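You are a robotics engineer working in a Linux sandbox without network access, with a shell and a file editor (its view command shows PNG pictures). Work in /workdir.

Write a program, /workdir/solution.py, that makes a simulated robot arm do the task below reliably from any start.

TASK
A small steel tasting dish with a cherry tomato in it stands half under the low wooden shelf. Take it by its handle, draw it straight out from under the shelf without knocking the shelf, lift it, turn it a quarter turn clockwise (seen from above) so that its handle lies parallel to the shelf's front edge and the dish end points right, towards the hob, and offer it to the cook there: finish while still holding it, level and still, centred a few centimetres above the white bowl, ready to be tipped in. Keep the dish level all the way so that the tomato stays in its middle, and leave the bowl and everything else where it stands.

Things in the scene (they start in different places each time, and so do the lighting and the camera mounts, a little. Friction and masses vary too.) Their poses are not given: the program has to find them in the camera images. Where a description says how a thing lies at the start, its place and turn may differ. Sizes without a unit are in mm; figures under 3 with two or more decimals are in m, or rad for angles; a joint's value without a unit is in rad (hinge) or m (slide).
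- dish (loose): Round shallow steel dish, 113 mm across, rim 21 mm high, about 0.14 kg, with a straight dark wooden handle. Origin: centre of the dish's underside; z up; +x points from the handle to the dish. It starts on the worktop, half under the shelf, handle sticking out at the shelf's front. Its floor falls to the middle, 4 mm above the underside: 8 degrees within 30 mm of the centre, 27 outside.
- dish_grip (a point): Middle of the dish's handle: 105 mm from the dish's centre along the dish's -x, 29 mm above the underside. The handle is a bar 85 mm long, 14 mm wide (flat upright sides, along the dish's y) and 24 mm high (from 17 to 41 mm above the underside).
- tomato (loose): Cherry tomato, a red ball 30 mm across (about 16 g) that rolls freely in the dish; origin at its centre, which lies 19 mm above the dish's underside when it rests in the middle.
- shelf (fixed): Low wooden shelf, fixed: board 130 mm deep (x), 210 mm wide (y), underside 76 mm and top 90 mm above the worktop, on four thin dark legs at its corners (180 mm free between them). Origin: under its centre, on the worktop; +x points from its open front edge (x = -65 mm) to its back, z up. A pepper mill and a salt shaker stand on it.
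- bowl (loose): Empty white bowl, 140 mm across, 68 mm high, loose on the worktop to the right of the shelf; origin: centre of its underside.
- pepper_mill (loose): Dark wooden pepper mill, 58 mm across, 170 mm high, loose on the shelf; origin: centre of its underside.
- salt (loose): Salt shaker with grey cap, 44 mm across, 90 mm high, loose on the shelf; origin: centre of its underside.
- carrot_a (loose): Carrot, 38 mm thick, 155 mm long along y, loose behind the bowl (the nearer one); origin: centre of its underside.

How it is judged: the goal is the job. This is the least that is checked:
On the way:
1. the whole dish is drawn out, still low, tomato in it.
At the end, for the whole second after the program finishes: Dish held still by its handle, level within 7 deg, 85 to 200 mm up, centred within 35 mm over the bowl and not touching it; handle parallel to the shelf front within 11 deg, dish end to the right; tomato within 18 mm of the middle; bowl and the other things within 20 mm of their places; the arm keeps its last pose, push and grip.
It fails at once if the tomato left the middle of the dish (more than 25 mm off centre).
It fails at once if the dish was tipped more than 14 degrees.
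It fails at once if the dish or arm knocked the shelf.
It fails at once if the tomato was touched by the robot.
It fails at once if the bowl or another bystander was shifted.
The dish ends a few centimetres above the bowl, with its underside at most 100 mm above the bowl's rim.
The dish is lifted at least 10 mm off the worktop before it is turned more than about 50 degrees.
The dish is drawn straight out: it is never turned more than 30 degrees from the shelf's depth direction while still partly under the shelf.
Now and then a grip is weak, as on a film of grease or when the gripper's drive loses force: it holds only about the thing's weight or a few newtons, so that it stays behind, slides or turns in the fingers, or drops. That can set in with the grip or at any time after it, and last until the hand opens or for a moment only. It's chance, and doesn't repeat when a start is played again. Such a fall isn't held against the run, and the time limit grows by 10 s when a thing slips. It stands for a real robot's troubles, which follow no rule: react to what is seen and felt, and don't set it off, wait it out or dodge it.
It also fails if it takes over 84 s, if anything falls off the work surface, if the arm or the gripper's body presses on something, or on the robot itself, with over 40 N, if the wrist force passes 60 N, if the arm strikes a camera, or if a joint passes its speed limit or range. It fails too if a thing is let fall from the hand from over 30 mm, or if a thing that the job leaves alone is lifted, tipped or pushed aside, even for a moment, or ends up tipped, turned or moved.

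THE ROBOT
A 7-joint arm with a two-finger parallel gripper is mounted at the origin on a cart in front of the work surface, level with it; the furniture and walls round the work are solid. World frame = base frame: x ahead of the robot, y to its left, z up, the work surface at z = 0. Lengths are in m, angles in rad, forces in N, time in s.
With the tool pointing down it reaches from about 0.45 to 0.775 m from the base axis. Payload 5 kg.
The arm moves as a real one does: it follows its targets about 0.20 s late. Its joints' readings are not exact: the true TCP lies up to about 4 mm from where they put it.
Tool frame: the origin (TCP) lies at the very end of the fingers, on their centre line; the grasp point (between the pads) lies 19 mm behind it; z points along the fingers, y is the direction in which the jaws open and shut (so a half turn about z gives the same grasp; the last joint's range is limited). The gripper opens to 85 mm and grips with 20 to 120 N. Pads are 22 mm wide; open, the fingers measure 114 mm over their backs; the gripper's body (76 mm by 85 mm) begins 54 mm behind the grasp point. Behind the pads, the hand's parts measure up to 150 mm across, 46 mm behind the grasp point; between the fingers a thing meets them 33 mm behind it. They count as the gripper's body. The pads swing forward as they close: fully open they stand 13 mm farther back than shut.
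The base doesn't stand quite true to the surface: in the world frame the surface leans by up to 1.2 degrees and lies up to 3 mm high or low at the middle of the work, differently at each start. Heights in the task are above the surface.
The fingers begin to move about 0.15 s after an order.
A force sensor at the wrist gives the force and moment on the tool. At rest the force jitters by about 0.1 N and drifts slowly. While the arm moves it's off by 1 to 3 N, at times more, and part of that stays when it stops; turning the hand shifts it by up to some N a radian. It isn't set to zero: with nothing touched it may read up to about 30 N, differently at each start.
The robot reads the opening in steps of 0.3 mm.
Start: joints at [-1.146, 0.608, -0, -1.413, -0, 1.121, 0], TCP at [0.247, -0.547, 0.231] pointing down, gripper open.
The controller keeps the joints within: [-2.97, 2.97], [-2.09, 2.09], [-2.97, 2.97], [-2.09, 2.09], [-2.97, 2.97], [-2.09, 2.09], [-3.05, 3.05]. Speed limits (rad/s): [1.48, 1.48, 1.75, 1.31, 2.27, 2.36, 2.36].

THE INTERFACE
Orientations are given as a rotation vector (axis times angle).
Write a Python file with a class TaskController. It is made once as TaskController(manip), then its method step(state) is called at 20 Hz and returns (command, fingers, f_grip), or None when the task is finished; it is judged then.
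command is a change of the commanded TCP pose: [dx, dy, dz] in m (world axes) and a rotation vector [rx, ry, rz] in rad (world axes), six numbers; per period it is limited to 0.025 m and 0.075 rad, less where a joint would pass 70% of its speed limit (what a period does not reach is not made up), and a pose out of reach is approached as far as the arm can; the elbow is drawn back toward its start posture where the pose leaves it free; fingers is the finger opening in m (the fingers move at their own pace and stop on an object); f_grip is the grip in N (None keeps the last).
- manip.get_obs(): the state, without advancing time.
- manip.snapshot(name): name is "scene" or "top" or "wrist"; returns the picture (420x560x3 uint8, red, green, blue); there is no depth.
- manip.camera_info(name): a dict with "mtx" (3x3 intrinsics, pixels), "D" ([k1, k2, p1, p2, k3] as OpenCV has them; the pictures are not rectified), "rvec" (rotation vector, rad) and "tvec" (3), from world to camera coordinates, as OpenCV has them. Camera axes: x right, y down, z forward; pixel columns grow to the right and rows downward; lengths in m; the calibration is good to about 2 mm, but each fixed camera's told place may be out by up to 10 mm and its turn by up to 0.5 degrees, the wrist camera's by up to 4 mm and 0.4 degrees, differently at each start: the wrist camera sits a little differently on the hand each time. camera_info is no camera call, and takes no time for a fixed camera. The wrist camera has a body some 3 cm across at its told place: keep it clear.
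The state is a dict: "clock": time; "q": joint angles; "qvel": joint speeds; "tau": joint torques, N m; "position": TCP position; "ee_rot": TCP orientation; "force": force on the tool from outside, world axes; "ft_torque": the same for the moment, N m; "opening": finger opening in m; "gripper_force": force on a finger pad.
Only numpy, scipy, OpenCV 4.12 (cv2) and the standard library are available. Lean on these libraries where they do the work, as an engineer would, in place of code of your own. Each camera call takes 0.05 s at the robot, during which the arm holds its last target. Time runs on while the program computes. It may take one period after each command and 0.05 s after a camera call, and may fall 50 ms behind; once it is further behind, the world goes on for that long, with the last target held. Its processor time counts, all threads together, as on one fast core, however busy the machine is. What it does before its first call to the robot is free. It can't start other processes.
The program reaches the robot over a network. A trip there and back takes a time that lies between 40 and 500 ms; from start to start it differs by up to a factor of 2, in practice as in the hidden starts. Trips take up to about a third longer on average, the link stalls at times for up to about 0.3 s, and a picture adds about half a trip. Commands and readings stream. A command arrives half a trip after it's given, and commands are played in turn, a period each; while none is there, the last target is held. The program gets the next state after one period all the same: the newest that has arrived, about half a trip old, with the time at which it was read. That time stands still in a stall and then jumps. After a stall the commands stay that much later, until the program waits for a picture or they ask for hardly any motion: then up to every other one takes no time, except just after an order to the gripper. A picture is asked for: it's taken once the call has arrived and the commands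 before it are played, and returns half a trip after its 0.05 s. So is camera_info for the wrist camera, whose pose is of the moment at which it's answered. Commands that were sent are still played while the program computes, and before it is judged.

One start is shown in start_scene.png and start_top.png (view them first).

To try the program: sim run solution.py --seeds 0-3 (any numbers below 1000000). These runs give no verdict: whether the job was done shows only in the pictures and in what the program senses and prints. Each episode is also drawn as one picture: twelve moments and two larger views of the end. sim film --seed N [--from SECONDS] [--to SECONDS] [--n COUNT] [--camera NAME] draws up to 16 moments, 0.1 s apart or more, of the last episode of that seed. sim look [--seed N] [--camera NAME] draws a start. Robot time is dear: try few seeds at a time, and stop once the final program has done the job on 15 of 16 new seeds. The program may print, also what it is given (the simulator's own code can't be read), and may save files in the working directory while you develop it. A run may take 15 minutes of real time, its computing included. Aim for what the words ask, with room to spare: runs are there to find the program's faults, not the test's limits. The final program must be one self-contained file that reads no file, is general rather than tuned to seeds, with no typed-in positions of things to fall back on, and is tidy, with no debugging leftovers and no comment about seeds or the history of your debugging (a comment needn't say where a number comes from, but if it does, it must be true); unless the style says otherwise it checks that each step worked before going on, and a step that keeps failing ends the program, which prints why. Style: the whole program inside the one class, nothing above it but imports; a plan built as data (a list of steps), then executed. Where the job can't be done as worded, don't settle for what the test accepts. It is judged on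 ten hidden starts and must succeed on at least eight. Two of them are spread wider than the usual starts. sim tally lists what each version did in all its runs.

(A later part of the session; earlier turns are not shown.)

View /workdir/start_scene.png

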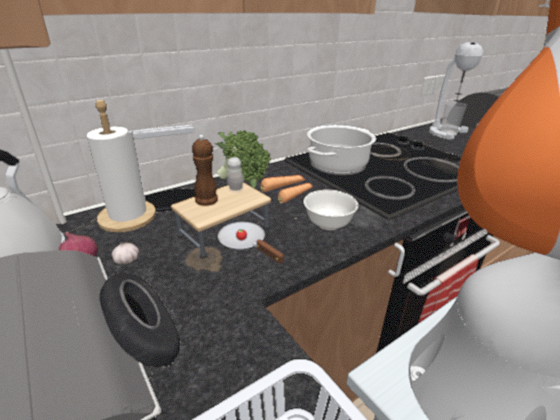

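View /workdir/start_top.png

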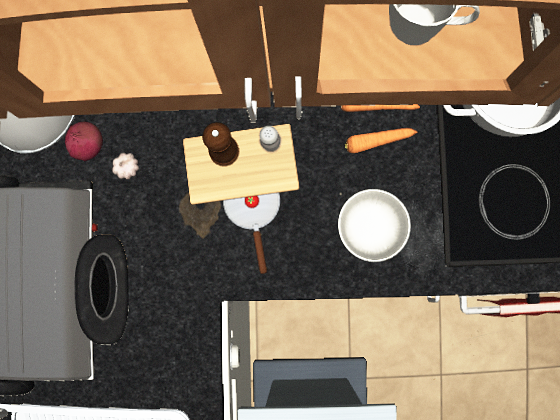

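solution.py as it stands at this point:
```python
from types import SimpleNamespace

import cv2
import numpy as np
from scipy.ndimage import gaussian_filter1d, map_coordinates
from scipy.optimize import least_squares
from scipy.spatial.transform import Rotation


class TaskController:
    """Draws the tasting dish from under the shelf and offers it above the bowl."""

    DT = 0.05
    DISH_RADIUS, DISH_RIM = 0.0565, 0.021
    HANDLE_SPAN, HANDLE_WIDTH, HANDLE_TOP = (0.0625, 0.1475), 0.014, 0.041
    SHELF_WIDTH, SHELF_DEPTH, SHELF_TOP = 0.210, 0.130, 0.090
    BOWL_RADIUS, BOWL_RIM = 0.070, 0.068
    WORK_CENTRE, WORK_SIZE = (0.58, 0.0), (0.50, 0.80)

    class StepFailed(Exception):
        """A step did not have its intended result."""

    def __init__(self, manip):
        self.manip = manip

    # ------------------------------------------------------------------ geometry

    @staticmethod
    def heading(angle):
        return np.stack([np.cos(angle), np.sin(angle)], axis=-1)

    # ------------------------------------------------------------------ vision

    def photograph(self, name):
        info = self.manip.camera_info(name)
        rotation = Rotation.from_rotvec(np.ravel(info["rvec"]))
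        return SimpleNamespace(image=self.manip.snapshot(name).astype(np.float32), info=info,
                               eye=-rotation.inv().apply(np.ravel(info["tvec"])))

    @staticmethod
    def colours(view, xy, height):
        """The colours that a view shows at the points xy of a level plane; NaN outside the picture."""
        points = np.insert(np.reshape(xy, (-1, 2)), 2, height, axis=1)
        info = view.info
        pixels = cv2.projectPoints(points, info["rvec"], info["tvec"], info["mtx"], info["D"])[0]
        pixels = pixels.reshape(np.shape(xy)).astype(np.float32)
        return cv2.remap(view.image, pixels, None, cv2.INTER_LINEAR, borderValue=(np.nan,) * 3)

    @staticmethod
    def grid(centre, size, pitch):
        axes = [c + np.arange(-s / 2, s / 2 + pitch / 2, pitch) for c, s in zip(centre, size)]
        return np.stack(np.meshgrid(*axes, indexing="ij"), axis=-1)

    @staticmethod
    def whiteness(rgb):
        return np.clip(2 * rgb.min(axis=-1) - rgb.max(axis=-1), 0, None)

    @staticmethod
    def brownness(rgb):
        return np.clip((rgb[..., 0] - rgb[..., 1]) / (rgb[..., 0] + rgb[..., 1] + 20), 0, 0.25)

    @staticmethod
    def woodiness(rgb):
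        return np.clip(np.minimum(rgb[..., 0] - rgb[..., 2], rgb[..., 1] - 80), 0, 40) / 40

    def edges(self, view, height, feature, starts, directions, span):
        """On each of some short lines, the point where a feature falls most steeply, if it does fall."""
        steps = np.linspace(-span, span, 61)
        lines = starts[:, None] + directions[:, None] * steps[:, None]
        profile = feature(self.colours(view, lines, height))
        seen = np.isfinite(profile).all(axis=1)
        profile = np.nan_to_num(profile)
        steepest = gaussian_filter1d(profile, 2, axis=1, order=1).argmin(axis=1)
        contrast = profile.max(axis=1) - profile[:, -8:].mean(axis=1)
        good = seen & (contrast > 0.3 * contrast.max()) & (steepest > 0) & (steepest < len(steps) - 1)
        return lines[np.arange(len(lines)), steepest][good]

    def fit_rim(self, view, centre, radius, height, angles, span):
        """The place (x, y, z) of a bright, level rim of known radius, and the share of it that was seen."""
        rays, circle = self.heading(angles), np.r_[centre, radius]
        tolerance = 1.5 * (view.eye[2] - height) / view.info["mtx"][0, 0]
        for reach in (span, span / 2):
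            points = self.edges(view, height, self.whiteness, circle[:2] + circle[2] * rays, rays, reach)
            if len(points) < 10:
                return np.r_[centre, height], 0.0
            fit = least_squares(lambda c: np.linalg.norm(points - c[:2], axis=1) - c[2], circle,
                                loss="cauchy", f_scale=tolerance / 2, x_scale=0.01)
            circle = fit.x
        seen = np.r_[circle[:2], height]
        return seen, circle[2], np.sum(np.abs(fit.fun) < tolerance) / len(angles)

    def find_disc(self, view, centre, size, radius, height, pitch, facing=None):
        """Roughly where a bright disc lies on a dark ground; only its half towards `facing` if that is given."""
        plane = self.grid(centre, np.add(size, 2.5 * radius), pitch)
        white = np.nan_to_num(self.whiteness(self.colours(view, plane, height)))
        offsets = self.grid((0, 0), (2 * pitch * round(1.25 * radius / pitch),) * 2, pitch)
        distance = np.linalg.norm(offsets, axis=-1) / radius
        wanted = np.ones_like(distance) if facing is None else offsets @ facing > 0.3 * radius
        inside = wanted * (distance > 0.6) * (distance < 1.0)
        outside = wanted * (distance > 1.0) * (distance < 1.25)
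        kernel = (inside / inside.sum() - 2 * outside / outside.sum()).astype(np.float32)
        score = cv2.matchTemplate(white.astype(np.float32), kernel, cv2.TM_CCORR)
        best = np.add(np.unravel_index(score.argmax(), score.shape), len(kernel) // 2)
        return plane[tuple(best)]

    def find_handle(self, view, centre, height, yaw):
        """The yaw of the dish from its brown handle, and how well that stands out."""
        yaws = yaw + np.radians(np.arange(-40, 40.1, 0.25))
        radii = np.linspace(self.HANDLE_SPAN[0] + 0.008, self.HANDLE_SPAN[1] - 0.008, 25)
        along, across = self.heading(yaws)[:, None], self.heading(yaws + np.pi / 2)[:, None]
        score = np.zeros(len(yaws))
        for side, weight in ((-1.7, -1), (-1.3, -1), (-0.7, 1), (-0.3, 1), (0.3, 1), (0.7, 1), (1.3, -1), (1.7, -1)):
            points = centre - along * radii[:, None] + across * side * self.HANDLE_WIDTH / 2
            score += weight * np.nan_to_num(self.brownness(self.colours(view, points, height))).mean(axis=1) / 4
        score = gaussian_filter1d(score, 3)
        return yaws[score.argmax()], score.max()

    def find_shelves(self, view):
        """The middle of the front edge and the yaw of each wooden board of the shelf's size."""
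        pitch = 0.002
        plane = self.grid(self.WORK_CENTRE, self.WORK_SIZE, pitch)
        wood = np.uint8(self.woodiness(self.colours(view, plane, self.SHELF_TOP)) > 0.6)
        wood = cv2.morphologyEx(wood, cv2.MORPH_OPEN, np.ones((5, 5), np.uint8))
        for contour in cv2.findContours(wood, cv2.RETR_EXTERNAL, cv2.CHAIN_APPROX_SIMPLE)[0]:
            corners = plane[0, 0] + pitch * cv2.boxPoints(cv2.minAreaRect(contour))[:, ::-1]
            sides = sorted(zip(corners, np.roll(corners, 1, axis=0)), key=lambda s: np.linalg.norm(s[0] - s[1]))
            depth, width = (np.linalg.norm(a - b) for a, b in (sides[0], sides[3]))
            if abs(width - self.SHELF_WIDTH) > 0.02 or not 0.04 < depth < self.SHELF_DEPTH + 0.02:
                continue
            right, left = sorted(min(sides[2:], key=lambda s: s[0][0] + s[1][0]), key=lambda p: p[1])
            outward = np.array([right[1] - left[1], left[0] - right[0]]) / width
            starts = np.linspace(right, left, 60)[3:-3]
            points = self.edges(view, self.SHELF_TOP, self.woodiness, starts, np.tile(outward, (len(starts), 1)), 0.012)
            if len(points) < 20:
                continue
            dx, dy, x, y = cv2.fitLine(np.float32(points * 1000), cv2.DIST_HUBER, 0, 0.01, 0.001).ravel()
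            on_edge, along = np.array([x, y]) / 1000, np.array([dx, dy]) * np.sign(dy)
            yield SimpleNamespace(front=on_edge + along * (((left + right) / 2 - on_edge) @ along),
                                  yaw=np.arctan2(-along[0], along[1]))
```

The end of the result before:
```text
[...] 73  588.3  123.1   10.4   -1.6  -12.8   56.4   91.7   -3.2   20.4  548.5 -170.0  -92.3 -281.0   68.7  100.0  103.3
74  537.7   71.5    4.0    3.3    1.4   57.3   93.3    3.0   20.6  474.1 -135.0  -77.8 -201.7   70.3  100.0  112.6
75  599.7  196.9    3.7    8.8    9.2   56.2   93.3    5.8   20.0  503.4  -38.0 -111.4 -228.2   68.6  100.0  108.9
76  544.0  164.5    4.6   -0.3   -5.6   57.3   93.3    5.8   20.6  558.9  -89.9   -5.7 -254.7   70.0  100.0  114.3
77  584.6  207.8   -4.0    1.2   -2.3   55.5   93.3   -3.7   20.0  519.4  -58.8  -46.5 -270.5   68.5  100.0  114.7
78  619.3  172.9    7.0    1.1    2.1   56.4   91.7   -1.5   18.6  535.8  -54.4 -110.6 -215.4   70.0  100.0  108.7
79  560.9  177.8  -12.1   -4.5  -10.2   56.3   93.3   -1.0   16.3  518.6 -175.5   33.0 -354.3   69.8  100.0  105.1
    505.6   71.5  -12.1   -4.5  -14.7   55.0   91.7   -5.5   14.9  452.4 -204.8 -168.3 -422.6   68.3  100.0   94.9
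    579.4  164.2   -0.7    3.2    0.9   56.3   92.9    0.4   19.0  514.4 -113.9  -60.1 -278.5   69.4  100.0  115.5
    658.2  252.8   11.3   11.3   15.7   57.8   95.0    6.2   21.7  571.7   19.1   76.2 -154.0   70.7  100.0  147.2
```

```bash
cd /workdir; cat > solution.py <<'E'
from types import SimpleNamespace

import cv2
import numpy as np
from scipy.ndimage import gaussian_filter1d
from scipy.optimize import least_squares
from scipy.spatial.transform import Rotation


class TaskController:
    """Draws the tasting dish from under the shelf and offers it above the bowl.

    The top camera gives the layout; the wrist camera refines it and then watches the dish in the hand.
    A hand pose is (x, y, z, yaw, lean): the TCP, the heading of the tool's x axis, and how far the hand
    leans from upright towards that heading. Leaning lets the fingers come nearer to the base than the
    arm could bring them upright. Actions are generators that yield one command each period.
    """

    DT = 0.05

    # The things
    DISH_RADIUS, DISH_RIM, TOMATO_HEIGHT = 0.0565, 0.021, 0.019
    HANDLE_SPAN, HANDLE_WIDTH, HANDLE_TOP = (0.0625, 0.1475), 0.014, 0.041
    SHELF_WIDTH, SHELF_DEPTH, SHELF_TOP = 0.210, 0.130, 0.090
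    BOWL_RADIUS, BOWL_RIM = 0.070, 0.068
    SEARCH_CENTRE, SEARCH_SIZE = (0.58, 0.0), (0.50, 0.80)

    # The robot
    PADS_BEHIND_TCP, WRIST_BEHIND_TCP = 0.019, 0.300
    MIN_WRIST_RADIUS = 0.425

    # The handling
    GRIP_FROM_CENTRE, GRIP_HEIGHT, GRIP_FORCE, JAWS_OPEN = 0.095, 0.031, 100.0, 0.046
    HOVER, SKIM, SHELF_GAP, CARRY_HEIGHT = 0.065, 0.007, 0.020, 0.110
    BUMP_FORCE = 12.0
    MAX_FAILURES = 4

    class StepFailed(Exception):
        """A step did not have its intended result."""

    def __init__(self, manip):
        self.manip = manip
        self.state = self.pose = self.camera_in_hand = None
        self.shelf = self.dish = self.bowl = self.grip = None
        self.jaws = self.JAWS_OPEN
        self.commands = self.execute(self.build_plan())

    def step(self, state):
        self.state = state
        command = next(self.commands, None)
        return None if command is None else (command, self.jaws, self.GRIP_FORCE)

    # ---------------------------------------------------------------- the plan

    def build_plan(self):
        """Each step: its name, its action, its check, and after a failure the remedy and the step to go on from."""
        again = (self.pause, "survey")
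        look_again = (self.back_off, "locate")
        regrip = (self.put_down, "locate")
        steps = [
            ("survey", self.pause, self.read_layout, *again),
            ("approach", self.approach, self.check_arrived, self.pause, "approach"),
            ("locate", self.locate_dish, self.check_arrived, self.pause, "locate"),
            ("straddle", self.straddle_handle, self.check_straddled, *look_again),
            ("grip", self.close_jaws, self.check_gripped, *regrip),
            ("skim", self.skim, self.check_firm, *regrip),
            ("draw", self.draw_out, self.check_drawn_out, *regrip),
            ("lift", self.lift, self.check_carried, *regrip),
            ("turn", self.turn_to_bowl, self.check_carried, *regrip),
            ("offer", self.offer, self.check_offered, self.pause, "offer"),
        ]
        fields = ("name", "action", "check", "remedy", "resume")
        return [SimpleNamespace(**dict(zip(fields, step))) for step in steps]

    def execute(self, plan):
        names = [step.name for step in plan]
        failures = dict.fromkeys(names, 0)
        axis = self.measured_rotation().as_matrix()[:, 0]
        self.pose = np.r_[self.state["position"], np.arctan2(axis[1], axis[0]), -np.arcsin(axis[2])]
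        index = 0
        while index < len(plan):
            step = plan[index]
            try:
                yield from step.action()
                step.check()
                index += 1
            except self.StepFailed as reason:
                failures[step.name] += 1
                print(f"{self.state['clock']:.1f} s: step '{step.name}' failed: {reason}")
                try:
                    yield from step.remedy()
                except self.StepFailed as second_reason:
                    print(f"Giving up: could not recover, {second_reason}")
                    return
                if failures[step.name] >= self.MAX_FAILURES:
                    print(f"Giving up: step '{step.name}' keeps failing: {reason}")
                    return
                index = names.index(step.resume)
        print("Done: the dish is offered above the bowl.")

    def require(self, condition, reason):
        if not condition:
            raise self.StepFailed(reason)

    # ---------------------------------------------------------------- actions

    def pause(self, seconds=0.2):
        for _ in range(round(seconds / self.DT)):
            yield np.zeros(6)

    def approach(self):
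        """Swings round close to the base, clear of the shelf and of what hangs above the worktop."""
        goal = self.hover_pose()
        wrist = self.wrist(goal)[:2]
        near = goal + np.r_[wrist * (self.MIN_WRIST_RADIUS / np.linalg.norm(wrist) - 1), 0.045, 0, 0]
        yield from self.swing(near, speed=0.4, spin=0.8)
        yield from self.move(goal, speed=0.15)
        yield from self.settle()

    def locate_dish(self):
        """Finds the dish with the wrist camera, from straight above its handle."""
        for _ in range(3):
            dish = self.find_dish(self.photograph("wrist"), self.dish.centre, self.dish.yaw, (0.20, 0.10))
            self.require(dish, "the wrist camera does not see the dish")
            shift = dish.centre - self.dish.centre
            if not self.dish.close_up:
                # What the top camera was out by for the dish, it was out by for the others too.
                self.shelf.front += shift
                self.bowl += shift
            self.dish = dish
            self.dish.close_up = True
            if np.linalg.norm(shift) < 0.025:
                return
            yield from self.move(self.hover_pose(), speed=0.12)
            yield from self.settle()
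        raise self.StepFailed("the dish is not seen twice in the same place")

    def straddle_handle(self):
        goal = self.grip_pose(self.choose_lean())
        yield from self.move(goal + [0, 0, 0.045, 0, 0], speed=0.10)
        yield from self.move(goal, speed=0.06)
        yield from self.settle()

    def close_jaws(self):
        """Closes slowly, so that a handle a little off centre is eased over and not knocked."""
        for opening in np.linspace(self.JAWS_OPEN, 0.008, 26):
            self.jaws = opening
            yield np.zeros(6)
        self.jaws = 0.0
        yield from self.wait_until(lambda: self.state["gripper_force"] > 0.8 * self.GRIP_FORCE, 1.5)
        yield from self.pause()

    def skim(self):
        yield from self.move(self.pose + [0, 0, self.SKIM, 0, 0], speed=0.02)
        yield from self.settle()

    def draw_out(self):
        """Draws along the shelf's depth direction, as far as is needed or as the arm can."""
        outward = np.r_[-self.heading(self.shelf.yaw), 0, 0, 0]
        distances = np.linspace(0, self.draw_distance(), 50)
        reachable = [d for d in distances if self.reach_to_spare(self.pose + d * outward) > -0.003]
        yield from self.move(self.pose + max(reachable, default=0) * outward, speed=0.07)
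        yield from self.settle()
        self.grip.resting_pose[:2] = self.pose[:2]

    def lift(self):
        rise = self.CARRY_HEIGHT + self.grip.resting_pose[2] - self.pose[2]
        yield from self.move(self.pose + [0, 0, rise, 0, 0], speed=0.08)
        yield from self.settle()

    def turn_to_bowl(self):
        yield from self.swing(self.offer_pose(), speed=0.13, spin=0.7)
        yield from self.settle()

    def offer(self):
        yield from self.pause()

    def back_off(self):
        self.jaws = self.JAWS_OPEN
        yield from self.wait_until(lambda: self.state["opening"] > self.JAWS_OPEN - 0.004, 2.0)
        hover = self.hover_pose()
        yield from self.move(np.r_[self.pose[:2], hover[2], self.pose[3:]], speed=0.10, guarded=False)
        yield from self.move(hover, speed=0.10)
        yield from self.settle()

    def put_down(self):
        """Returns the dish to the worktop and lets go of it, ready for a fresh grip."""
        grip, self.grip = self.grip, None
        if grip:
            if self.pose[2] > grip.resting_pose[2] + 2 * self.SKIM:
                above = np.r_[grip.resting_pose[:2], self.pose[2], grip.resting_pose[3:]]
                yield from self.swing(above, speed=0.13, spin=0.7)
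            yield from self.move(np.r_[self.pose[:2], grip.resting_pose[2], self.pose[3:]], speed=0.06)
            yield from self.settle()
        yield from self.back_off()

    # ---------------------------------------------------------------- checks

    def read_layout(self):
        view = self.photograph("top")
        for shelf in self.find_shelves(view):
            dish = self.find_dish(view, shelf.front, shelf.yaw, (0.08, 0.10))
            if dish:
                break
        else:
            raise self.StepFailed("no shelf with a dish under it is seen")
        self.shelf, self.dish = shelf, dish
        to_the_right = shelf.front + [-0.04, -0.34]
        guess = self.find_disc(view, to_the_right, (0.36, 0.44), self.BOWL_RADIUS, self.BOWL_RIM)
        rim = self.fit_rim(view, guess, self.BOWL_RADIUS, self.BOWL_RIM, np.linspace(0, 2 * np.pi, 80))
        self.require(rim, "the bowl is not seen")
        self.bowl = rim.on_plane

    def check_arrived(self):
        self.require(self.lag() < 0.004, "the hand did not get to its goal")

    def check_straddled(self):
        self.check_arrived()

    def check_gripped(self):
        self.grip = SimpleNamespace(resting_pose=self.pose.copy(), opening=self.state["opening"], rim=None)
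        self.require(abs(self.state["opening"] - self.HANDLE_WIDTH) < 0.004, "the handle is not between the pads")
        self.require(self.state["gripper_force"] > 0.5 * self.GRIP_FORCE, "the grip is weak")
        self.grip.rim = self.rim_in_hand(self.photograph("wrist"), np.r_[self.dish.centre, self.dish.ground + self.DISH_RIM])

    def check_firm(self):
        self.check_arrived()
        view = self.photograph("wrist")
        moved = self.rim_in_hand(view, self.held_rim()) - self.grip.rim
        print('moved', moved * 1000, self.tomato_offset(view))
        self.require(np.linalg.norm(moved) < 0.0035, f"the dish moved {np.linalg.norm(moved) * 1000:.0f} mm in the fingers")

    def check_drawn_out(self):
        self.check_firm()
        self.dish.centre = self.held_rim()[:2]
        self.require(self.draw_distance() < self.SHELF_GAP / 2, "the arm cannot draw the dish all the way with this grip")

    def check_carried(self):
        self.check_firm()

    def check_offered(self):
        self.check_firm()

    def check_feel(self):
        """While the dish is carried: the handle is still there, and still squeezed."""
        self.require(abs(self.state["opening"] - self.grip.opening) < 0.003, "the handle left the fingers")
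        self.require(self.state["gripper_force"] > 0.4 * self.GRIP_FORCE, "the grip went weak")

    # ---------------------------------------------------------------- where the hand should go

    @staticmethod
    def heading(angle):
        return np.stack([np.cos(angle), np.sin(angle)], axis=-1)

    @staticmethod
    def rotation(pose):
        return Rotation.from_euler("ZYX", [pose[3], pose[4], np.pi])

    def wrist(self, pose):
        return pose[:3] - self.rotation(pose).apply([0, 0, self.WRIST_BEHIND_TCP])

    def reach_to_spare(self, pose):
        return np.linalg.norm(self.wrist(pose)[:2]) - self.MIN_WRIST_RADIUS

    def depth_in_shelf(self, point):
        return (point[:2] - self.shelf.front) @ self.heading(self.shelf.yaw)

    def draw_distance(self):
        return max(0.0, self.depth_in_shelf(self.dish.centre) + self.DISH_RADIUS + self.SHELF_GAP)

    def grip_pose(self, lean):
        pads = self.dish.centre - self.GRIP_FROM_CENTRE * self.heading(self.dish.yaw)
        pose = np.r_[pads, self.dish.ground + self.GRIP_HEIGHT, self.dish.yaw, lean]
        pose[:3] += self.rotation(pose).apply([0, 0, self.PADS_BEHIND_TCP])
        return pose

    def least_lean(self, draw):
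        """The least lean with which the arm can draw the dish that far."""
        outward = np.r_[-self.heading(self.shelf.yaw), 0, 0, 0]
        leans = np.radians(np.arange(0, 32.1, 0.5))
        return next((a for a in leans if self.reach_to_spare(self.grip_pose(a) + draw * outward) >= 0), leans[-1])

    def choose_lean(self):
        """Enough to draw the dish out in one go, unless that brings the wrist camera too near the shelf."""
        lean = self.least_lean(self.draw_distance())
        while lean > 0:
            pose = self.grip_pose(lean)
            camera = pose[:3] + self.rotation(pose).apply(self.camera_in_hand)
            depth, clearance = self.depth_in_shelf(camera), camera[2] - self.dish.ground - self.SHELF_TOP
            if depth < -0.030 or (depth < 0.022 and clearance > 0.036):
                break
            lean = max(0.0, lean - np.radians(0.5))
        return lean

    def hover_pose(self):
        return self.grip_pose(self.least_lean(0.0)) + [0, 0, self.HOVER, 0, 0]

    def held_rim(self):
        return self.pose[:3] + self.rotation(self.pose).apply(self.grip.rim)

    def offer_pose(self):
        pose = np.r_[0, 0, self.pose[2], self.shelf.yaw - np.pi / 2, self.pose[4]]
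        pose[:2] = self.bowl - self.rotation(pose).apply(self.grip.rim)[:2]
        wrist = self.wrist(pose)[:2]
        pose[:2] += max(0.0, -self.reach_to_spare(pose)) * wrist / np.linalg.norm(wrist)
        return pose

    # ---------------------------------------------------------------- motion

    def measured_rotation(self):
        return Rotation.from_rotvec(self.state["ee_rot"])

    def lag(self):
        """How far the hand is from its commanded pose, a turn counting as the arc it makes at 0.1 m."""
        turn = (self.measured_rotation() * self.rotation(self.pose).inv()).magnitude()
        return np.linalg.norm(self.state["position"] - self.pose[:3]) + 0.1 * turn

    def wait_until(self, condition, seconds):
        for _ in range(round(seconds / self.DT)):
            if condition():
                return
            yield np.zeros(6)

    def settle(self):
        yield from self.wait_until(lambda: self.lag() < 0.001 and np.abs(self.state["qvel"]).max() < 0.015, 1.6)

    def follow(self, path, speed, spin, guarded=True):
        """Runs along path(0..1) with a minimum-jerk profile that peaks at the given speed or spin."""
        strides = np.diff([path(s) for s in np.linspace(0, 1, 21)], axis=0)
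        length, turn = (np.linalg.norm(part, axis=1).sum() for part in (strides[:, :3], strides[:, 3:]))
        if length + turn < 1e-4:
            return
        seconds = max(0.6, 1.875 * length / speed, 1.875 * turn / spin)
        force = self.state["force"].copy()
        for t in np.linspace(0, 1, int(seconds / self.DT) + 2)[1:]:
            if guarded:
                self.require(np.linalg.norm(self.state["force"] - force) < self.BUMP_FORCE, "the hand met something")
            if self.grip:
                self.check_feel()
            before, self.pose = self.pose, path(t ** 3 * (10 - 15 * t + 6 * t ** 2))
            twist = self.rotation(self.pose) * self.rotation(before).inv()
            yield np.r_[self.pose[:3] - before[:3], twist.as_rotvec()]

    def move(self, goal, speed, guarded=True):
        start = self.pose
        yield from self.follow(lambda s: start + s * (goal - start), speed, 0.5, guarded)

    def swing(self, goal, speed, spin):
        """Takes the wrist round the base, on the smaller of the two radii for most of the way."""
        start = self.pose
        (radius0, bearing0), (radius1, bearing1) = (
            (np.hypot(x, y), np.arctan2(y, x)) for x, y, _ in (self.wrist(start), self.wrist(goal)))

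        def path(s):
            pose = start + s * (goal - start)
            radius = radius0 + (radius1 - radius0) * (s ** 3 if radius1 > radius0 else 1 - (1 - s) ** 2)
            pose[:2] += radius * self.heading(bearing0 + s * (bearing1 - bearing0)) - self.wrist(pose)[:2]
            return pose

        yield from self.follow(path, speed, spin)

    # ---------------------------------------------------------------- vision

    def photograph(self, name):
        info = self.manip.camera_info(name)
        eye = -Rotation.from_rotvec(np.ravel(info["rvec"])).inv().apply(np.ravel(info["tvec"]))
        if name == "wrist":
            self.camera_in_hand = self.rotation(self.pose).inv().apply(eye - self.pose[:3])
        return SimpleNamespace(image=self.manip.snapshot(name).astype(np.float32), info=info, eye=eye)

    @staticmethod
    def colours(view, xy, height):
        """The colours that a view shows at the points xy of a level plane; NaN outside the picture."""
        points = np.insert(np.reshape(xy, (-1, 2)), 2, height, axis=1)
        info = view.info
        pixels = cv2.projectPoints(points, info["rvec"], info["tvec"], info["mtx"], info["D"])[0]
        pixels = pixels.reshape(np.shape(xy)).astype(np.float32)
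        return cv2.remap(view.image, pixels, None, cv2.INTER_LINEAR, borderValue=(np.nan,) * 3)

    @staticmethod
    def grid(centre, size, pitch):
        axes = [c + np.arange(-s / 2, s / 2 + pitch / 2, pitch) for c, s in zip(centre, size)]
        return np.stack(np.meshgrid(*axes, indexing="ij"), axis=-1)

    @staticmethod
    def whiteness(rgb):
        return np.clip(2 * rgb.min(axis=-1) - rgb.max(axis=-1), 0, None)

    @staticmethod
    def brownness(rgb):
        return np.clip((rgb[..., 0] - rgb[..., 1]) / (rgb[..., 0] + rgb[..., 1] + 20), 0, 0.25)

    @staticmethod
    def woodiness(rgb):
        return np.clip(np.minimum(rgb[..., 0] - rgb[..., 2], rgb[..., 1] - 80), 0, 40) / 40

    def edges(self, view, height, feature, starts, directions, span):
        """On each of some short lines, the point where a feature falls most steeply, if it does fall."""
        lines = starts[:, None] + directions[:, None] * np.linspace(-span, span, 81)[:, None]
        profile = feature(self.colours(view, lines, height))
        in_picture = np.isfinite(profile).all(axis=1)
        profile = np.nan_to_num(profile)
        steepest = gaussian_filter1d(profile, 2, axis=1, order=1).argmin(axis=1)
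        contrast = profile.max(axis=1) - profile[:, -8:].mean(axis=1)
        return lines[np.arange(len(lines)), steepest][in_picture & (contrast > 0.3 * contrast.max())]

    def find_disc(self, view, centre, size, radius, height, facing=None):
        """Roughly where a bright disc lies on a dark ground; judged by its side towards `facing`, if given."""
        pitch = radius / 20
        plane = self.grid(centre, np.add(size, 2.5 * radius), pitch)
        white = np.nan_to_num(self.whiteness(self.colours(view, plane, height)))
        offsets = self.grid((0, 0), (2.5, 2.5), pitch / radius)
        distance = np.linalg.norm(offsets, axis=-1)
        wanted = True if facing is None else offsets @ facing > 0.3
        inside = wanted & (distance > 0.6) & (distance < 1.0)
        outside = wanted & (distance > 1.0) & (distance < 1.25)
        kernel = np.float32(inside / inside.sum() - 2 * outside / outside.sum())
        score = cv2.matchTemplate(white, kernel, cv2.TM_CCORR)
        return plane[tuple(np.add(np.unravel_index(score.argmax(), score.shape), len(kernel) // 2))]

    def fit_rim(self, view, centre, radius, height, angles):
        """A bright, level rim: its centre if it lies at that height, and its centre as told by its apparent size."""
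        rays, circle = self.heading(angles), np.r_[centre, radius]
        tolerance = 1.5 * (view.eye[2] - height) / view.info["mtx"][0, 0]
        for span in (0.012, 0.006):
            points = self.edges(view, height, self.whiteness, circle[:2] + circle[2] * rays, rays, span)
            if len(points) < 10:
                return None
            fit = least_squares(lambda c: np.linalg.norm(points - c[:2], axis=1) - c[2], circle,
                                loss="cauchy", f_scale=tolerance / 2, x_scale=0.01)
            circle = fit.x
        if np.sum(np.abs(fit.fun) < tolerance) < 0.45 * len(angles) or abs(circle[2] / radius - 1) > 0.2:
            return None
        in_space = view.eye + (np.r_[circle[:2], height] - view.eye) * radius / circle[2]
        return SimpleNamespace(on_plane=circle[:2], in_space=in_space)

    def fit_dish_rim(self, view, centre, height, yaw):
        handle_side = yaw + np.pi + np.radians(np.linspace(-80, 80, 120))
        return self.fit_rim(view, centre, self.DISH_RADIUS, height, handle_side)

    def find_handle(self, view, centre, height, yaw):
        """The yaw of the dish, from the direction in which its brown handle lies."""
        yaws = yaw + np.radians(np.arange(-40, 40.1, 0.25))
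        radii = np.linspace(self.HANDLE_SPAN[0] + 0.008, self.HANDLE_SPAN[1] - 0.008, 20)
        middle = centre - self.heading(yaws)[:, None] * radii[:, None]
        half_width = self.heading(yaws + np.pi / 2)[:, None] * self.HANDLE_WIDTH / 2
        score = np.zeros(len(yaws))
        for side in (-1.7, -1.3, -0.7, -0.3, 0.3, 0.7, 1.3, 1.7):
            brown = np.nan_to_num(self.brownness(self.colours(view, middle + side * half_width, height)))
            score += np.sign(1 - abs(side)) * brown.mean(axis=1) / 4
        score = gaussian_filter1d(score, 3)
        return yaws[score.argmax()] if score.max() > 0.04 else None

    def find_dish(self, view, near, yaw, size):
        """The dish on the worktop, within a window round `near`."""
        guess = self.find_disc(view, near, size, self.DISH_RADIUS, self.DISH_RIM, -self.heading(yaw))
        rim = self.fit_dish_rim(view, guess, self.DISH_RIM, yaw)
        if not rim:
            return None
        # Apparent size tells the height only from close by.
        close_by = view.eye[2] < 0.4
        centre = rim.in_space[:2] if close_by else rim.on_plane
        ground = rim.in_space[2] - self.DISH_RIM if close_by else 0.0
        yaw = self.find_handle(view, centre, ground + self.HANDLE_TOP, yaw)
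        if yaw is None or abs(ground) > 0.02:
            return None
        return SimpleNamespace(centre=centre, ground=ground, yaw=yaw, close_up=False)

    def find_shelves(self, view):
        """The middle of the front edge, and the yaw, of each wooden board of the shelf's size."""
        pitch = 0.003
        plane = self.grid(self.SEARCH_CENTRE, self.SEARCH_SIZE, pitch)
        wood = np.uint8(self.woodiness(self.colours(view, plane, self.SHELF_TOP)) > 0.6)
        wood = cv2.morphologyEx(wood, cv2.MORPH_OPEN, np.ones((3, 3), np.uint8))
        for contour in cv2.findContours(wood, cv2.RETR_EXTERNAL, cv2.CHAIN_APPROX_SIMPLE)[0]:
            corners = plane[0, 0] + pitch * cv2.boxPoints(cv2.minAreaRect(contour))[:, ::-1]
            sides = sorted(zip(corners, np.roll(corners, 1, axis=0)), key=lambda s: np.linalg.norm(s[0] - s[1]))
            depth, width = (np.linalg.norm(a - b) for a, b in (sides[0], sides[3]))
            if abs(width - self.SHELF_WIDTH) > 0.02 or not 0.03 < depth < self.SHELF_DEPTH + 0.02:
                continue
            right, left = sorted(min(sides[2:], key=lambda s: s[0][0] + s[1][0]), key=lambda p: p[1])
            starts = np.linspace(right, left, 60)[3:-3]
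            outward = np.tile([right[1] - left[1], left[0] - right[0]], (len(starts), 1)) / width
            points = self.edges(view, self.SHELF_TOP, self.woodiness, starts, outward, 0.012)
            if len(points) < 20:
                continue
            dx, dy, x, y = cv2.fitLine(np.float32(points * 1000), cv2.DIST_HUBER, 0, 0.01, 0.001).ravel()
            on_edge, along = np.array([x, y], float) / 1000, np.array([dx, dy], float) * np.sign(dy)
            yield SimpleNamespace(front=on_edge + along * (((left + right) / 2 - on_edge) @ along),
                                  yaw=np.arctan2(-along[0], along[1]))

    def rim_in_hand(self, view, expected):
        """The centre of the held dish's rim, in the tool frame."""
        rim = self.fit_dish_rim(view, expected[:2], expected[2], self.pose[3])
        self.require(rim, "the dish is not where the hand should hold it")
        return self.rotation(self.pose).inv().apply(rim.in_space - self.pose[:3])

    def tomato_offset(self, view):
        """How far the red that shows in the held dish lies from its middle."""
        rim = self.held_rim()
        plane = self.grid(rim[:2], (0.1, 0.1), 0.001)
        rgb = self.colours(view, plane, rim[2])
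        red = (rgb[..., 0] > 2 * rgb[..., 1] + 20) & (np.linalg.norm(plane - rim[:2], axis=-1) < 0.05)
        return red.sum(), (plane[red].mean(axis=0) - rim[:2]) * 1000 if red.any() else None
E
cat > devtail.py <<'E'

import pickle, time, os
Base = TaskController
class TaskController(Base):
    def __init__(s, m):
        np.set_printoptions(precision=4, suppress=True, linewidth=170)
        s.log=[]; s.views=[]; s.cur=''; s.marks=[]
        super().__init__(m)
    def build_plan(s):
        plan=super().build_plan()
        def wrap(st):
            a=st.action
            def act():
                s.cur=st.name; s.marks.append((st.name,round(s.state['clock'],1)))
                yield from a()
            st.action=act
        for st in plan: wrap(st)
        return plan
    def photograph(s,n):
        v=super().photograph(n)
        s.views.append(dict(name=n,step=s.cur,image=v.image.astype('u1'),info=v.info,eye=v.eye,pose=s.pose.copy(),state=s.state))
        return v
    def read_layout(s):
        super().read_layout()
        s.tag='%d_%d'%(s.shelf.front[0]*1e3,s.shelf.front[1]*1e3)
        print(s.tag,'shelf',s.shelf.front,'%.1f'%np.degrees(s.shelf.yaw),'dish',s.dish.centre,'%.1f'%np.degrees(s.dish.yaw),'bowl',s.bowl)
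    def straddle_handle(s):
        print('dish',s.dish.centre,'ground %.4f yaw %.1f lean %.1f'%(s.dish.ground,np.degrees(s.dish.yaw),np.degrees(s.choose_lean())))
        yield from super().straddle_handle()
    def step(s,st):
        r=super().step(st)
        s.log.append(dict(st,step=s.cur,pose=s.pose.copy(),jaws=s.jaws))
        if r is None:
            print(' '.join('%s@%s'%m for m in s.marks),'min q4 %.3f'%min(l['q'][3] for l in s.log))
            v=s.views; 
            pickle.dump((s.log,v),open('d/run_%d_%s.pkl'%(time.time(),getattr(s,'tag','x')),'wb'))
        return r
E
cat > go.sh <<'E'
cat solution.py devtail.py $2 > dev.py; sim run dev.py --seeds $1
E
sh go.sh 0
```

```text
seed 0: ran (26.72 s)
  peaks (forces smoothed over 0.04 s; joint_speed as a share of its limit): {'wrist_N': 3.59, 'joint_speed': 0.42}
  printed:
    596_151 shelf [0.5969 0.1517] -11.5 dish [0.6063 0.1631] -8.5 bowl [ 0.4757 -0.1978]
    dish [0.5956 0.1664] ground 0.0038 yaw -7.8 lean 0.0
    moved [-0.2339  0.1863  0.9736] (np.int64(278), array([-7.0935,  1.464 ]))
    moved [-0.0432  0.2153  0.6909] (np.int64(336), array([-5.6607,  1.5476]))
    moved [-0.2319  0.1951  0.9182] (np.int64(333), array([-5.8438,  1.5586]))
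    moved [ 0.2088 -0.5179 -1.0683] (np.int64(337), array([1.7122, 5.7092]))
    moved [ 0.2104 -0.54   -1.1234] (np.int64(336), array([1.6756, 5.7173]))
    Done: the dish is offered above the bowl.
    survey@0.0 approach@0.2 locate@7.1 straddle@7.1 grip@10.0 skim@11.6 draw@12.8 lift@15.4 turn@18.3 offer@24.6 min q4 -2.040
seed 0 drawn, picture: /workdir/pics/film_7_0.png
1 run
```

View /workdir/pics/film_7_0.png

```bash
cd /workdir; cat > show.py <<'E'
import pickle,glob,sys,cv2,numpy as np
from scipy.spatial.transform import Rotation as R
np.set_printoptions(precision=4,suppress=True,linewidth=170)
f=sorted(glob.glob('d/run_*%s*'%(sys.argv[1] if len(sys.argv)>1 else '')))[-1]; print(f)
log,views=pickle.load(open(f,'rb'))
ims=[]
for v in views:
    im=v['image'][...,::-1].copy(); cv2.putText(im,v['step'],(5,20),0,.7,(0,255,0),2); ims.append(im)
    if v['name']=='wrist':
        st=v['state']; print(v['step'],R.from_rotvec(st['ee_rot']).inv().apply(v['eye']-st['position']),st['position']-v['pose'][:3])
while len(ims)%3: ims.append(ims[0]*0)
cv2.imwrite('m.png',np.vstack([np.hstack(ims[i:i+3]) for i in range(0,len(ims),3)]))
t=np.array([l['clock'] for l in log]); Rs=R.from_rotvec([l['ee_rot'] for l in log])
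F=np.array([l['force'] for l in log]);T=np.array([l['ft_torque'] for l in log])
rows=[('F world',F-F[0]),('T tool',Rs.inv().apply(T)-Rs[0].inv().apply(T[0])),('grip',np.array([[l['gripper_force']] for l in log])),('open',np.array([[min(l['opening'],.02)] for l in log])),('z',np.array([[l['position'][2],l['pose'][2]] for l in log]))]
W,H=1600,200; c=np.full((H*len(rows),W,3),255,'u1')
for k,(n,a) in enumerate(rows):
    lo,hi=a.min(),a.max()+1e-9
    for j in range(a.shape[1]):
        cv2.polylines(c,[np.c_[t/t[-1]*(W-1),k*H+(hi-a[:,j])/(hi-lo)*(H-10)+5].astype('i4')],False,[(0,0,255),(0,160,0),(255,0,0)][j])
    cv2.putText(c,'%s %.3f..%.3f'%(n,lo,hi),(5,k*H+20),0,.6,(0,0,0),1)
for i in range(1,len(log)):
    if log[i]['step']!=log[i-1]['step']:
        x=int(t[i]/t[-1]*W); cv2.line(c,(x,0),(x,2000),(180,180,180)); cv2.putText(c,'%s %.1f'%(log[i]['step'],t[i]),(x,len(c)-10-15*(i%5)),0,.45,(0,0,0),1)
cv2.imwrite('m2.png',c)
E
python3 show.py
```

View /workdir/m.png

View /workdir/m2.png

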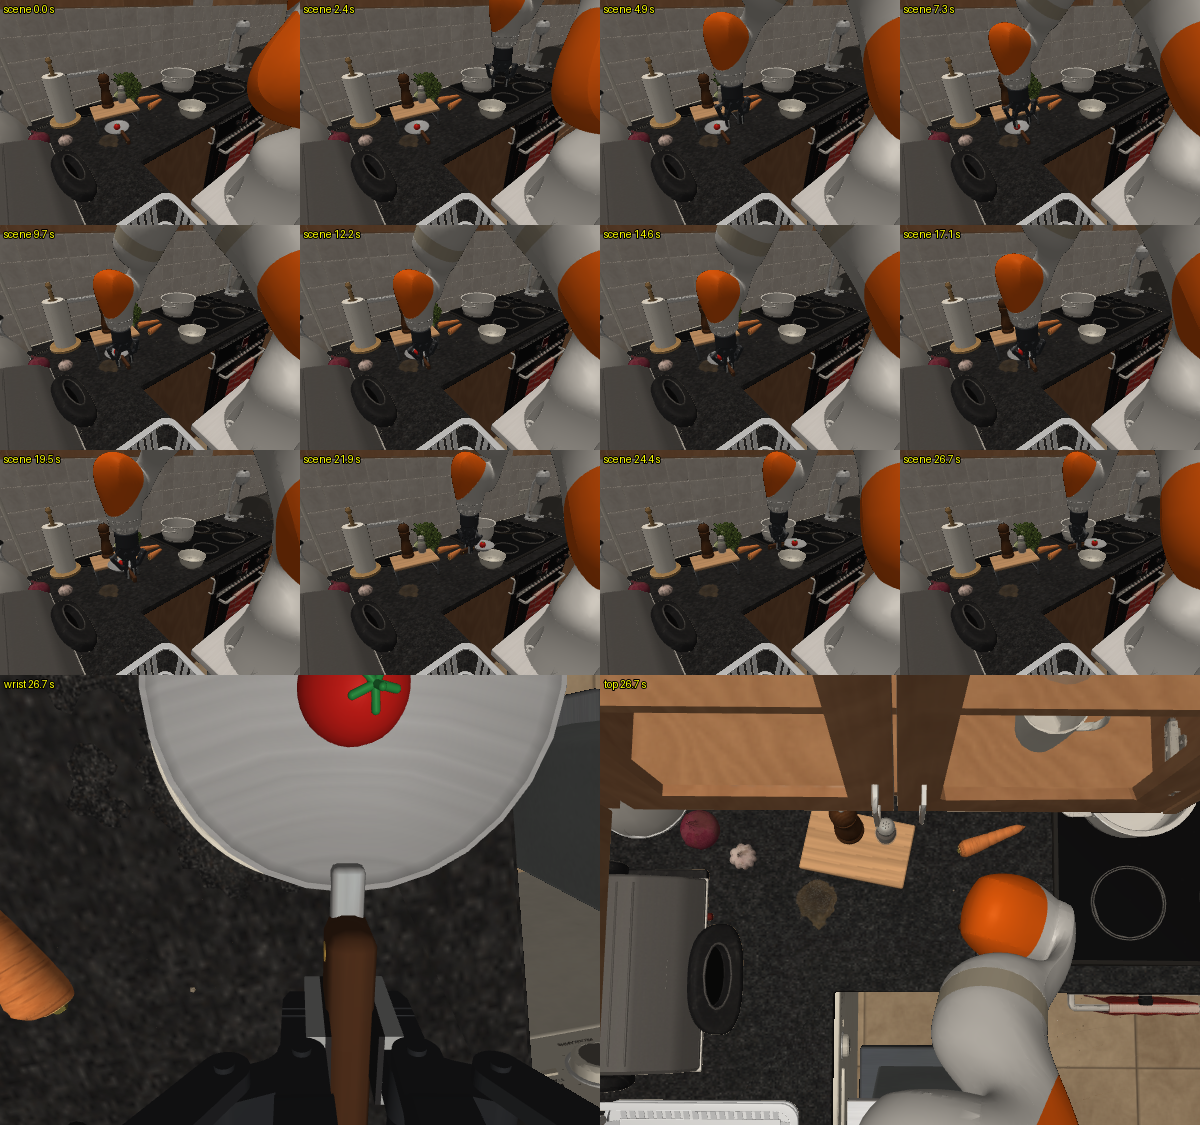

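```text
d/run_1799218979_596_151.pkl
locate [ 0.0809 -0.0134 -0.143 ] [-0.  0. -0.]
grip [ 0.0809 -0.0134 -0.143 ] [0.     0.     0.0001]
skim [ 0.0809 -0.0134 -0.1434] [-0.0001 -0.     -0.0008]
draw [ 0.0806 -0.0135 -0.143 ] [ 0.0004 -0.0001 -0.    ]
lift [ 0.0809 -0.0134 -0.1433] [-0.0001 -0.     -0.0006]
turn [ 0.0809 -0.0134 -0.143 ] [-0.0001  0.     -0.0001]
offer [ 0.0809 -0.0134 -0.143 ] [-0.0001  0.     -0.    ]
```

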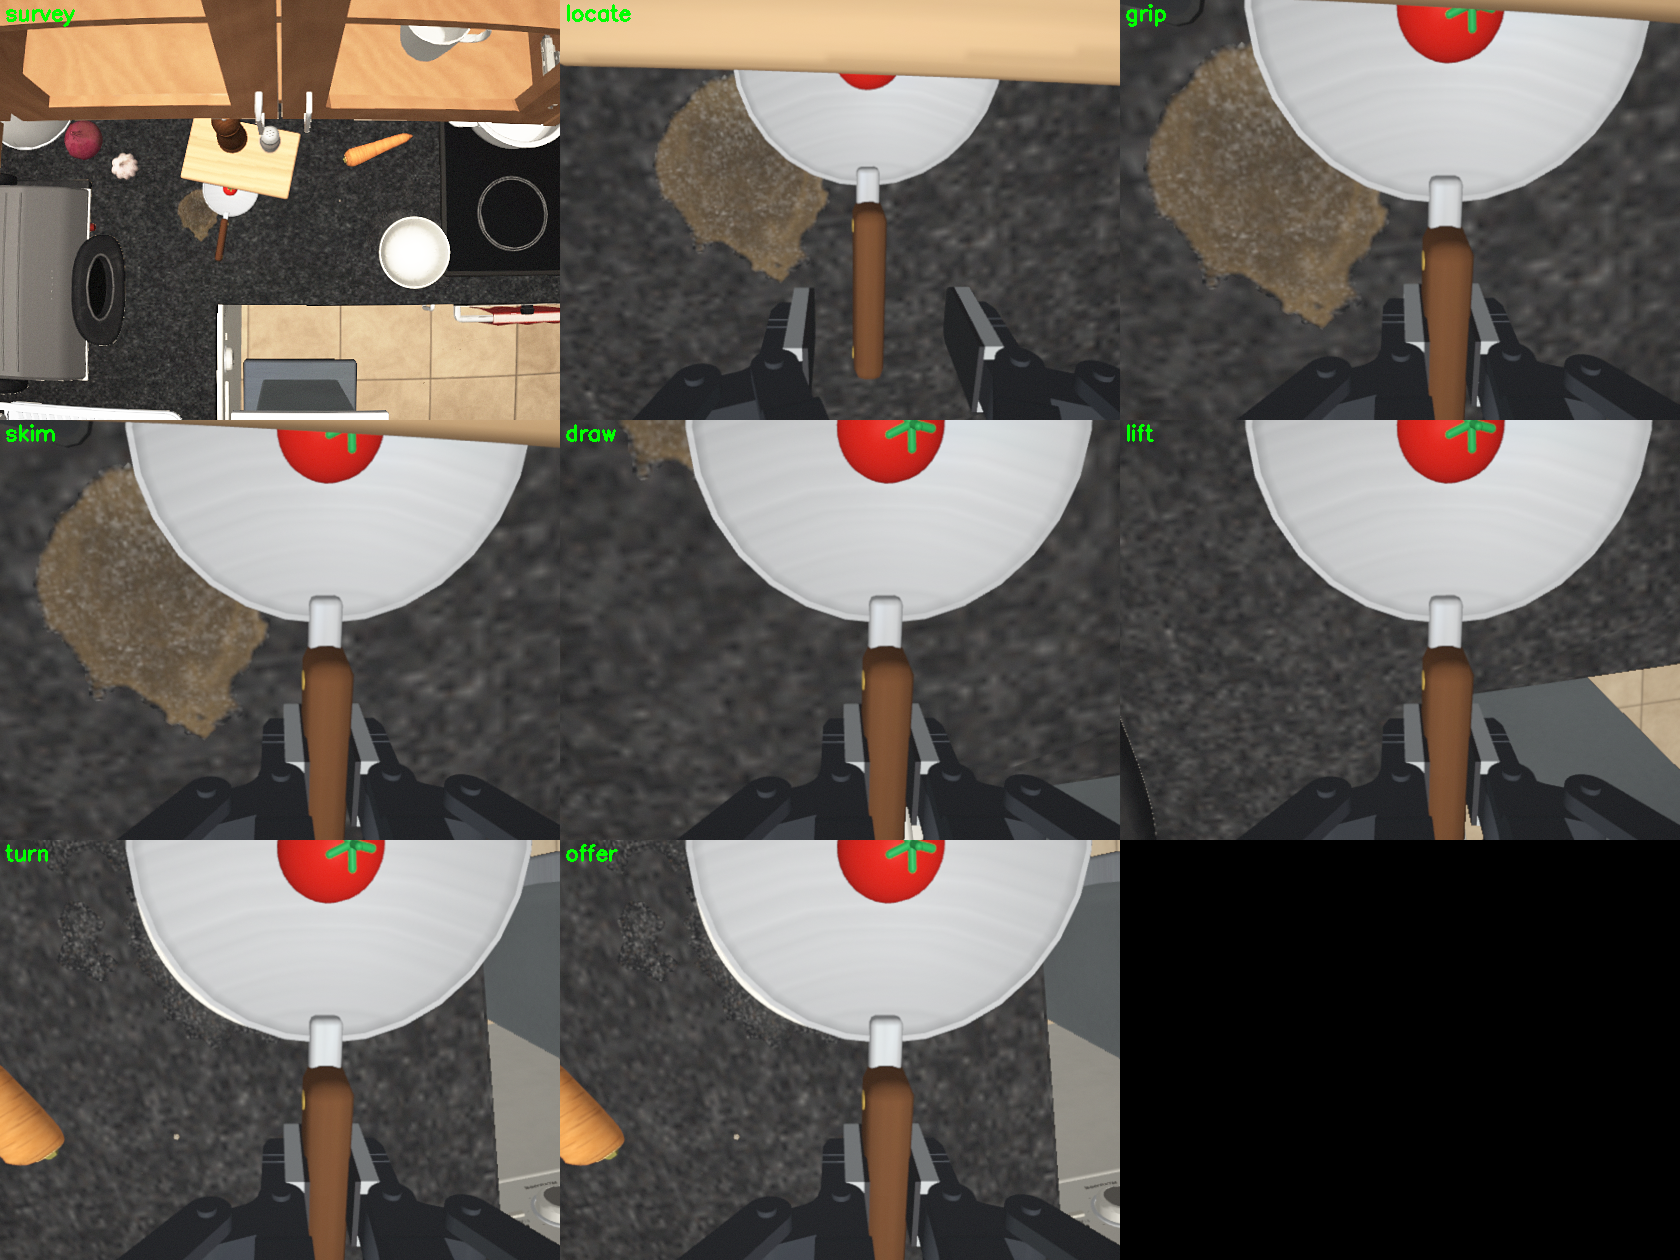

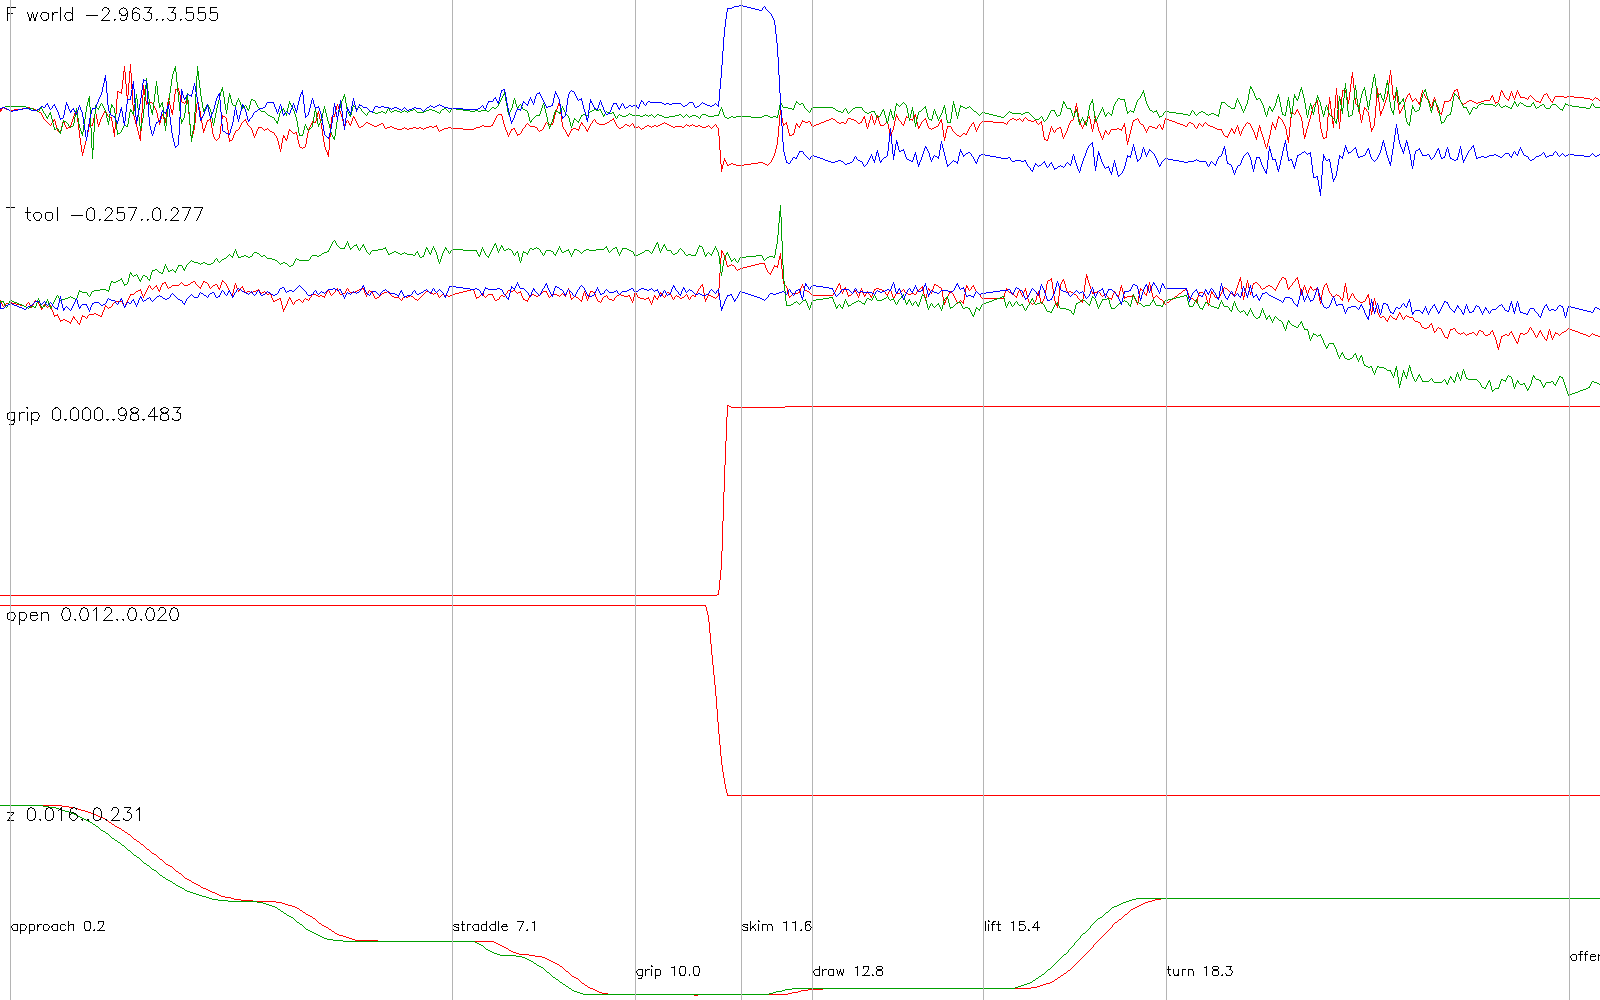

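```bash
cd /workdir; sh go.sh 11,4,3,74
```

```text
seed 11: ran (26.12 s)
  peaks (forces smoothed over 0.04 s; joint_speed as a share of its limit): {'wrist_N': 3.26, 'joint_speed': 0.42}
  printed:
    497_83 shelf [0.498  0.0835] -10.4 dish [0.4982 0.0961] -14.7 bowl [ 0.4929 -0.1794]
    dish [0.505 0.1  ] ground -0.0054 yaw -14.9 lean 14.5
    moved [-0.1445  0.0521  0.8678] (np.int64(25), array([-13.56,   2.6 ]))
    moved [ 0.1004 -0.0153  0.5763] (np.int64(251), array([-6.3068,  2.4821]))
    moved [-0.4298 -0.6667  3.0625] (np.int64(246), array([-6.5081,  2.6585]))
    moved [-0.0785  0.0968  0.6865] (np.int64(253), array([1.8775, 6.7866]))
    moved [-0.0936  0.0956  0.6946] (np.int64(253), array([1.9842, 6.7945]))
    Done: the dish is offered above the bowl.
    survey@0.0 approach@0.1 locate@4.9 straddle@4.9 grip@9.3 skim@11.0 draw@12.3 lift@14.8 turn@17.8 offer@23.9 min q4 -2.053
seed 4: ran (25.92 s)
  peaks (forces smoothed over 0.04 s; joint_speed as a share of its limit): {'wrist_N': 2.74, 'joint_speed': 0.42}
  printed:
    617_133 shelf [0.6175 0.1331] -10.1 dish [0.6208 0.1294] -13.6 bowl [0.4535 0.0057]
    dish [0.6263 0.1293] ground -0.0028 yaw -12.8 lean 0.0
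    moved [-0.2473  0.044   0.7799] (np.int64(308), array([-5.7597,  1.8766]))
    moved [ 0.0057 -0.0097  0.4459] (np.int64(312), array([-5.5994,  1.8269]))
    moved [-0.191  -0.0099  0.6857] (np.int64(309), array([-5.6958,  1.8317]))
    moved [-0.1005  0.0638  0.5219] (np.int64(316), array([1.3924, 5.7089]))
    moved [-0.1111  0.076   0.5191] (np.int64(315), array([1.381 , 5.7079]))
    Done: the dish is offered above the bowl.
    survey@0.0 approach@0.2 locate@7.0 straddle@7.0 grip@9.7 skim@11.3 draw@12.4 lift@15.1 turn@17.9 offer@23.9 min q4 -2.040
seed 3: ran (26.65 s)
  peaks (forces smoothed over 0.04 s; joint_speed as a share of its limit): {'wrist_N': 3.64, 'joint_speed': 0.42}
  printed:
    506_146 shelf [0.5067 0.1462] 2.0 dish [0.5046 0.144 ] -1.7 bowl [ 0.5245 -0.0677]
    dish [0.5029 0.1566] ground -0.0018 yaw -1.2 lean 13.0
    moved [-0.1651  0.1981  0.8053] (np.int64(102), array([-11.6667,  -1.1176]))
    moved [-0.0151  0.1842  0.5724] (np.int64(240), array([-7.9375, -0.9208]))
    moved [-0.1549  0.1739  0.9633] (np.int64(240), array([-7.95  , -0.9667]))
    moved [-0.0846  0.2666  0.745 ] (np.int64(243), array([-1.2798,  7.823 ]))
    moved [-0.0804  0.252   0.7154] (np.int64(243), array([-1.2798,  7.823 ]))
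    Done: the dish is offered above the bowl.
    survey@0.0 approach@0.1 locate@5.1 straddle@5.1 grip@9.5 skim@11.2 draw@12.6 lift@15.2 turn@18.2 offer@24.3 min q4 -2.051
seed 74: ran (25.41 s)
  peaks (forces smoothed over 0.04 s; joint_speed as a share of its limit): {'wrist_N': 3.75, 'joint_speed': 0.39}
  printed:
    516_51 shelf [0.5169 0.0515] 3.8 dish [0.5211 0.0512] 6.3 bowl [ 0.4528 -0.1554]
    dish [0.5261 0.0689] ground -0.0014 yaw 7.0 lean 14.5
    moved [-0.1475 -0.1438  0.9546] (np.int64(0), None)
    moved [ 0.1195 -0.168   0.5122] (np.int64(267), array([-6.1573,  0.4906]))
    moved [-0.0005 -0.1594  0.8671] (np.int64(268), array([-6.4403,  0.5448]))
    moved [-0.0106 -0.0964  0.6122] (np.int64(253), array([1.1225, 6.2885]))
    moved [-0.0444 -0.086   0.6719] (np.int64(253), array([1.1225, 6.2885]))
    Done: the dish is offered above the bowl.
    survey@0.0 approach@0.2 locate@4.3 straddle@4.3 grip@8.6 skim@10.4 draw@11.8 lift@14.3 turn@17.2 offer@23.4 min q4 -2.052
seed 3 drawn, picture: /workdir/pics/film_11_3.png
seed 4 drawn, picture: /workdir/pics/film_11_4.png
seed 11 drawn, picture: /workdir/pics/film_11_11.png
seed 74 drawn, picture: /workdir/pics/film_11_74.png
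4 run
```

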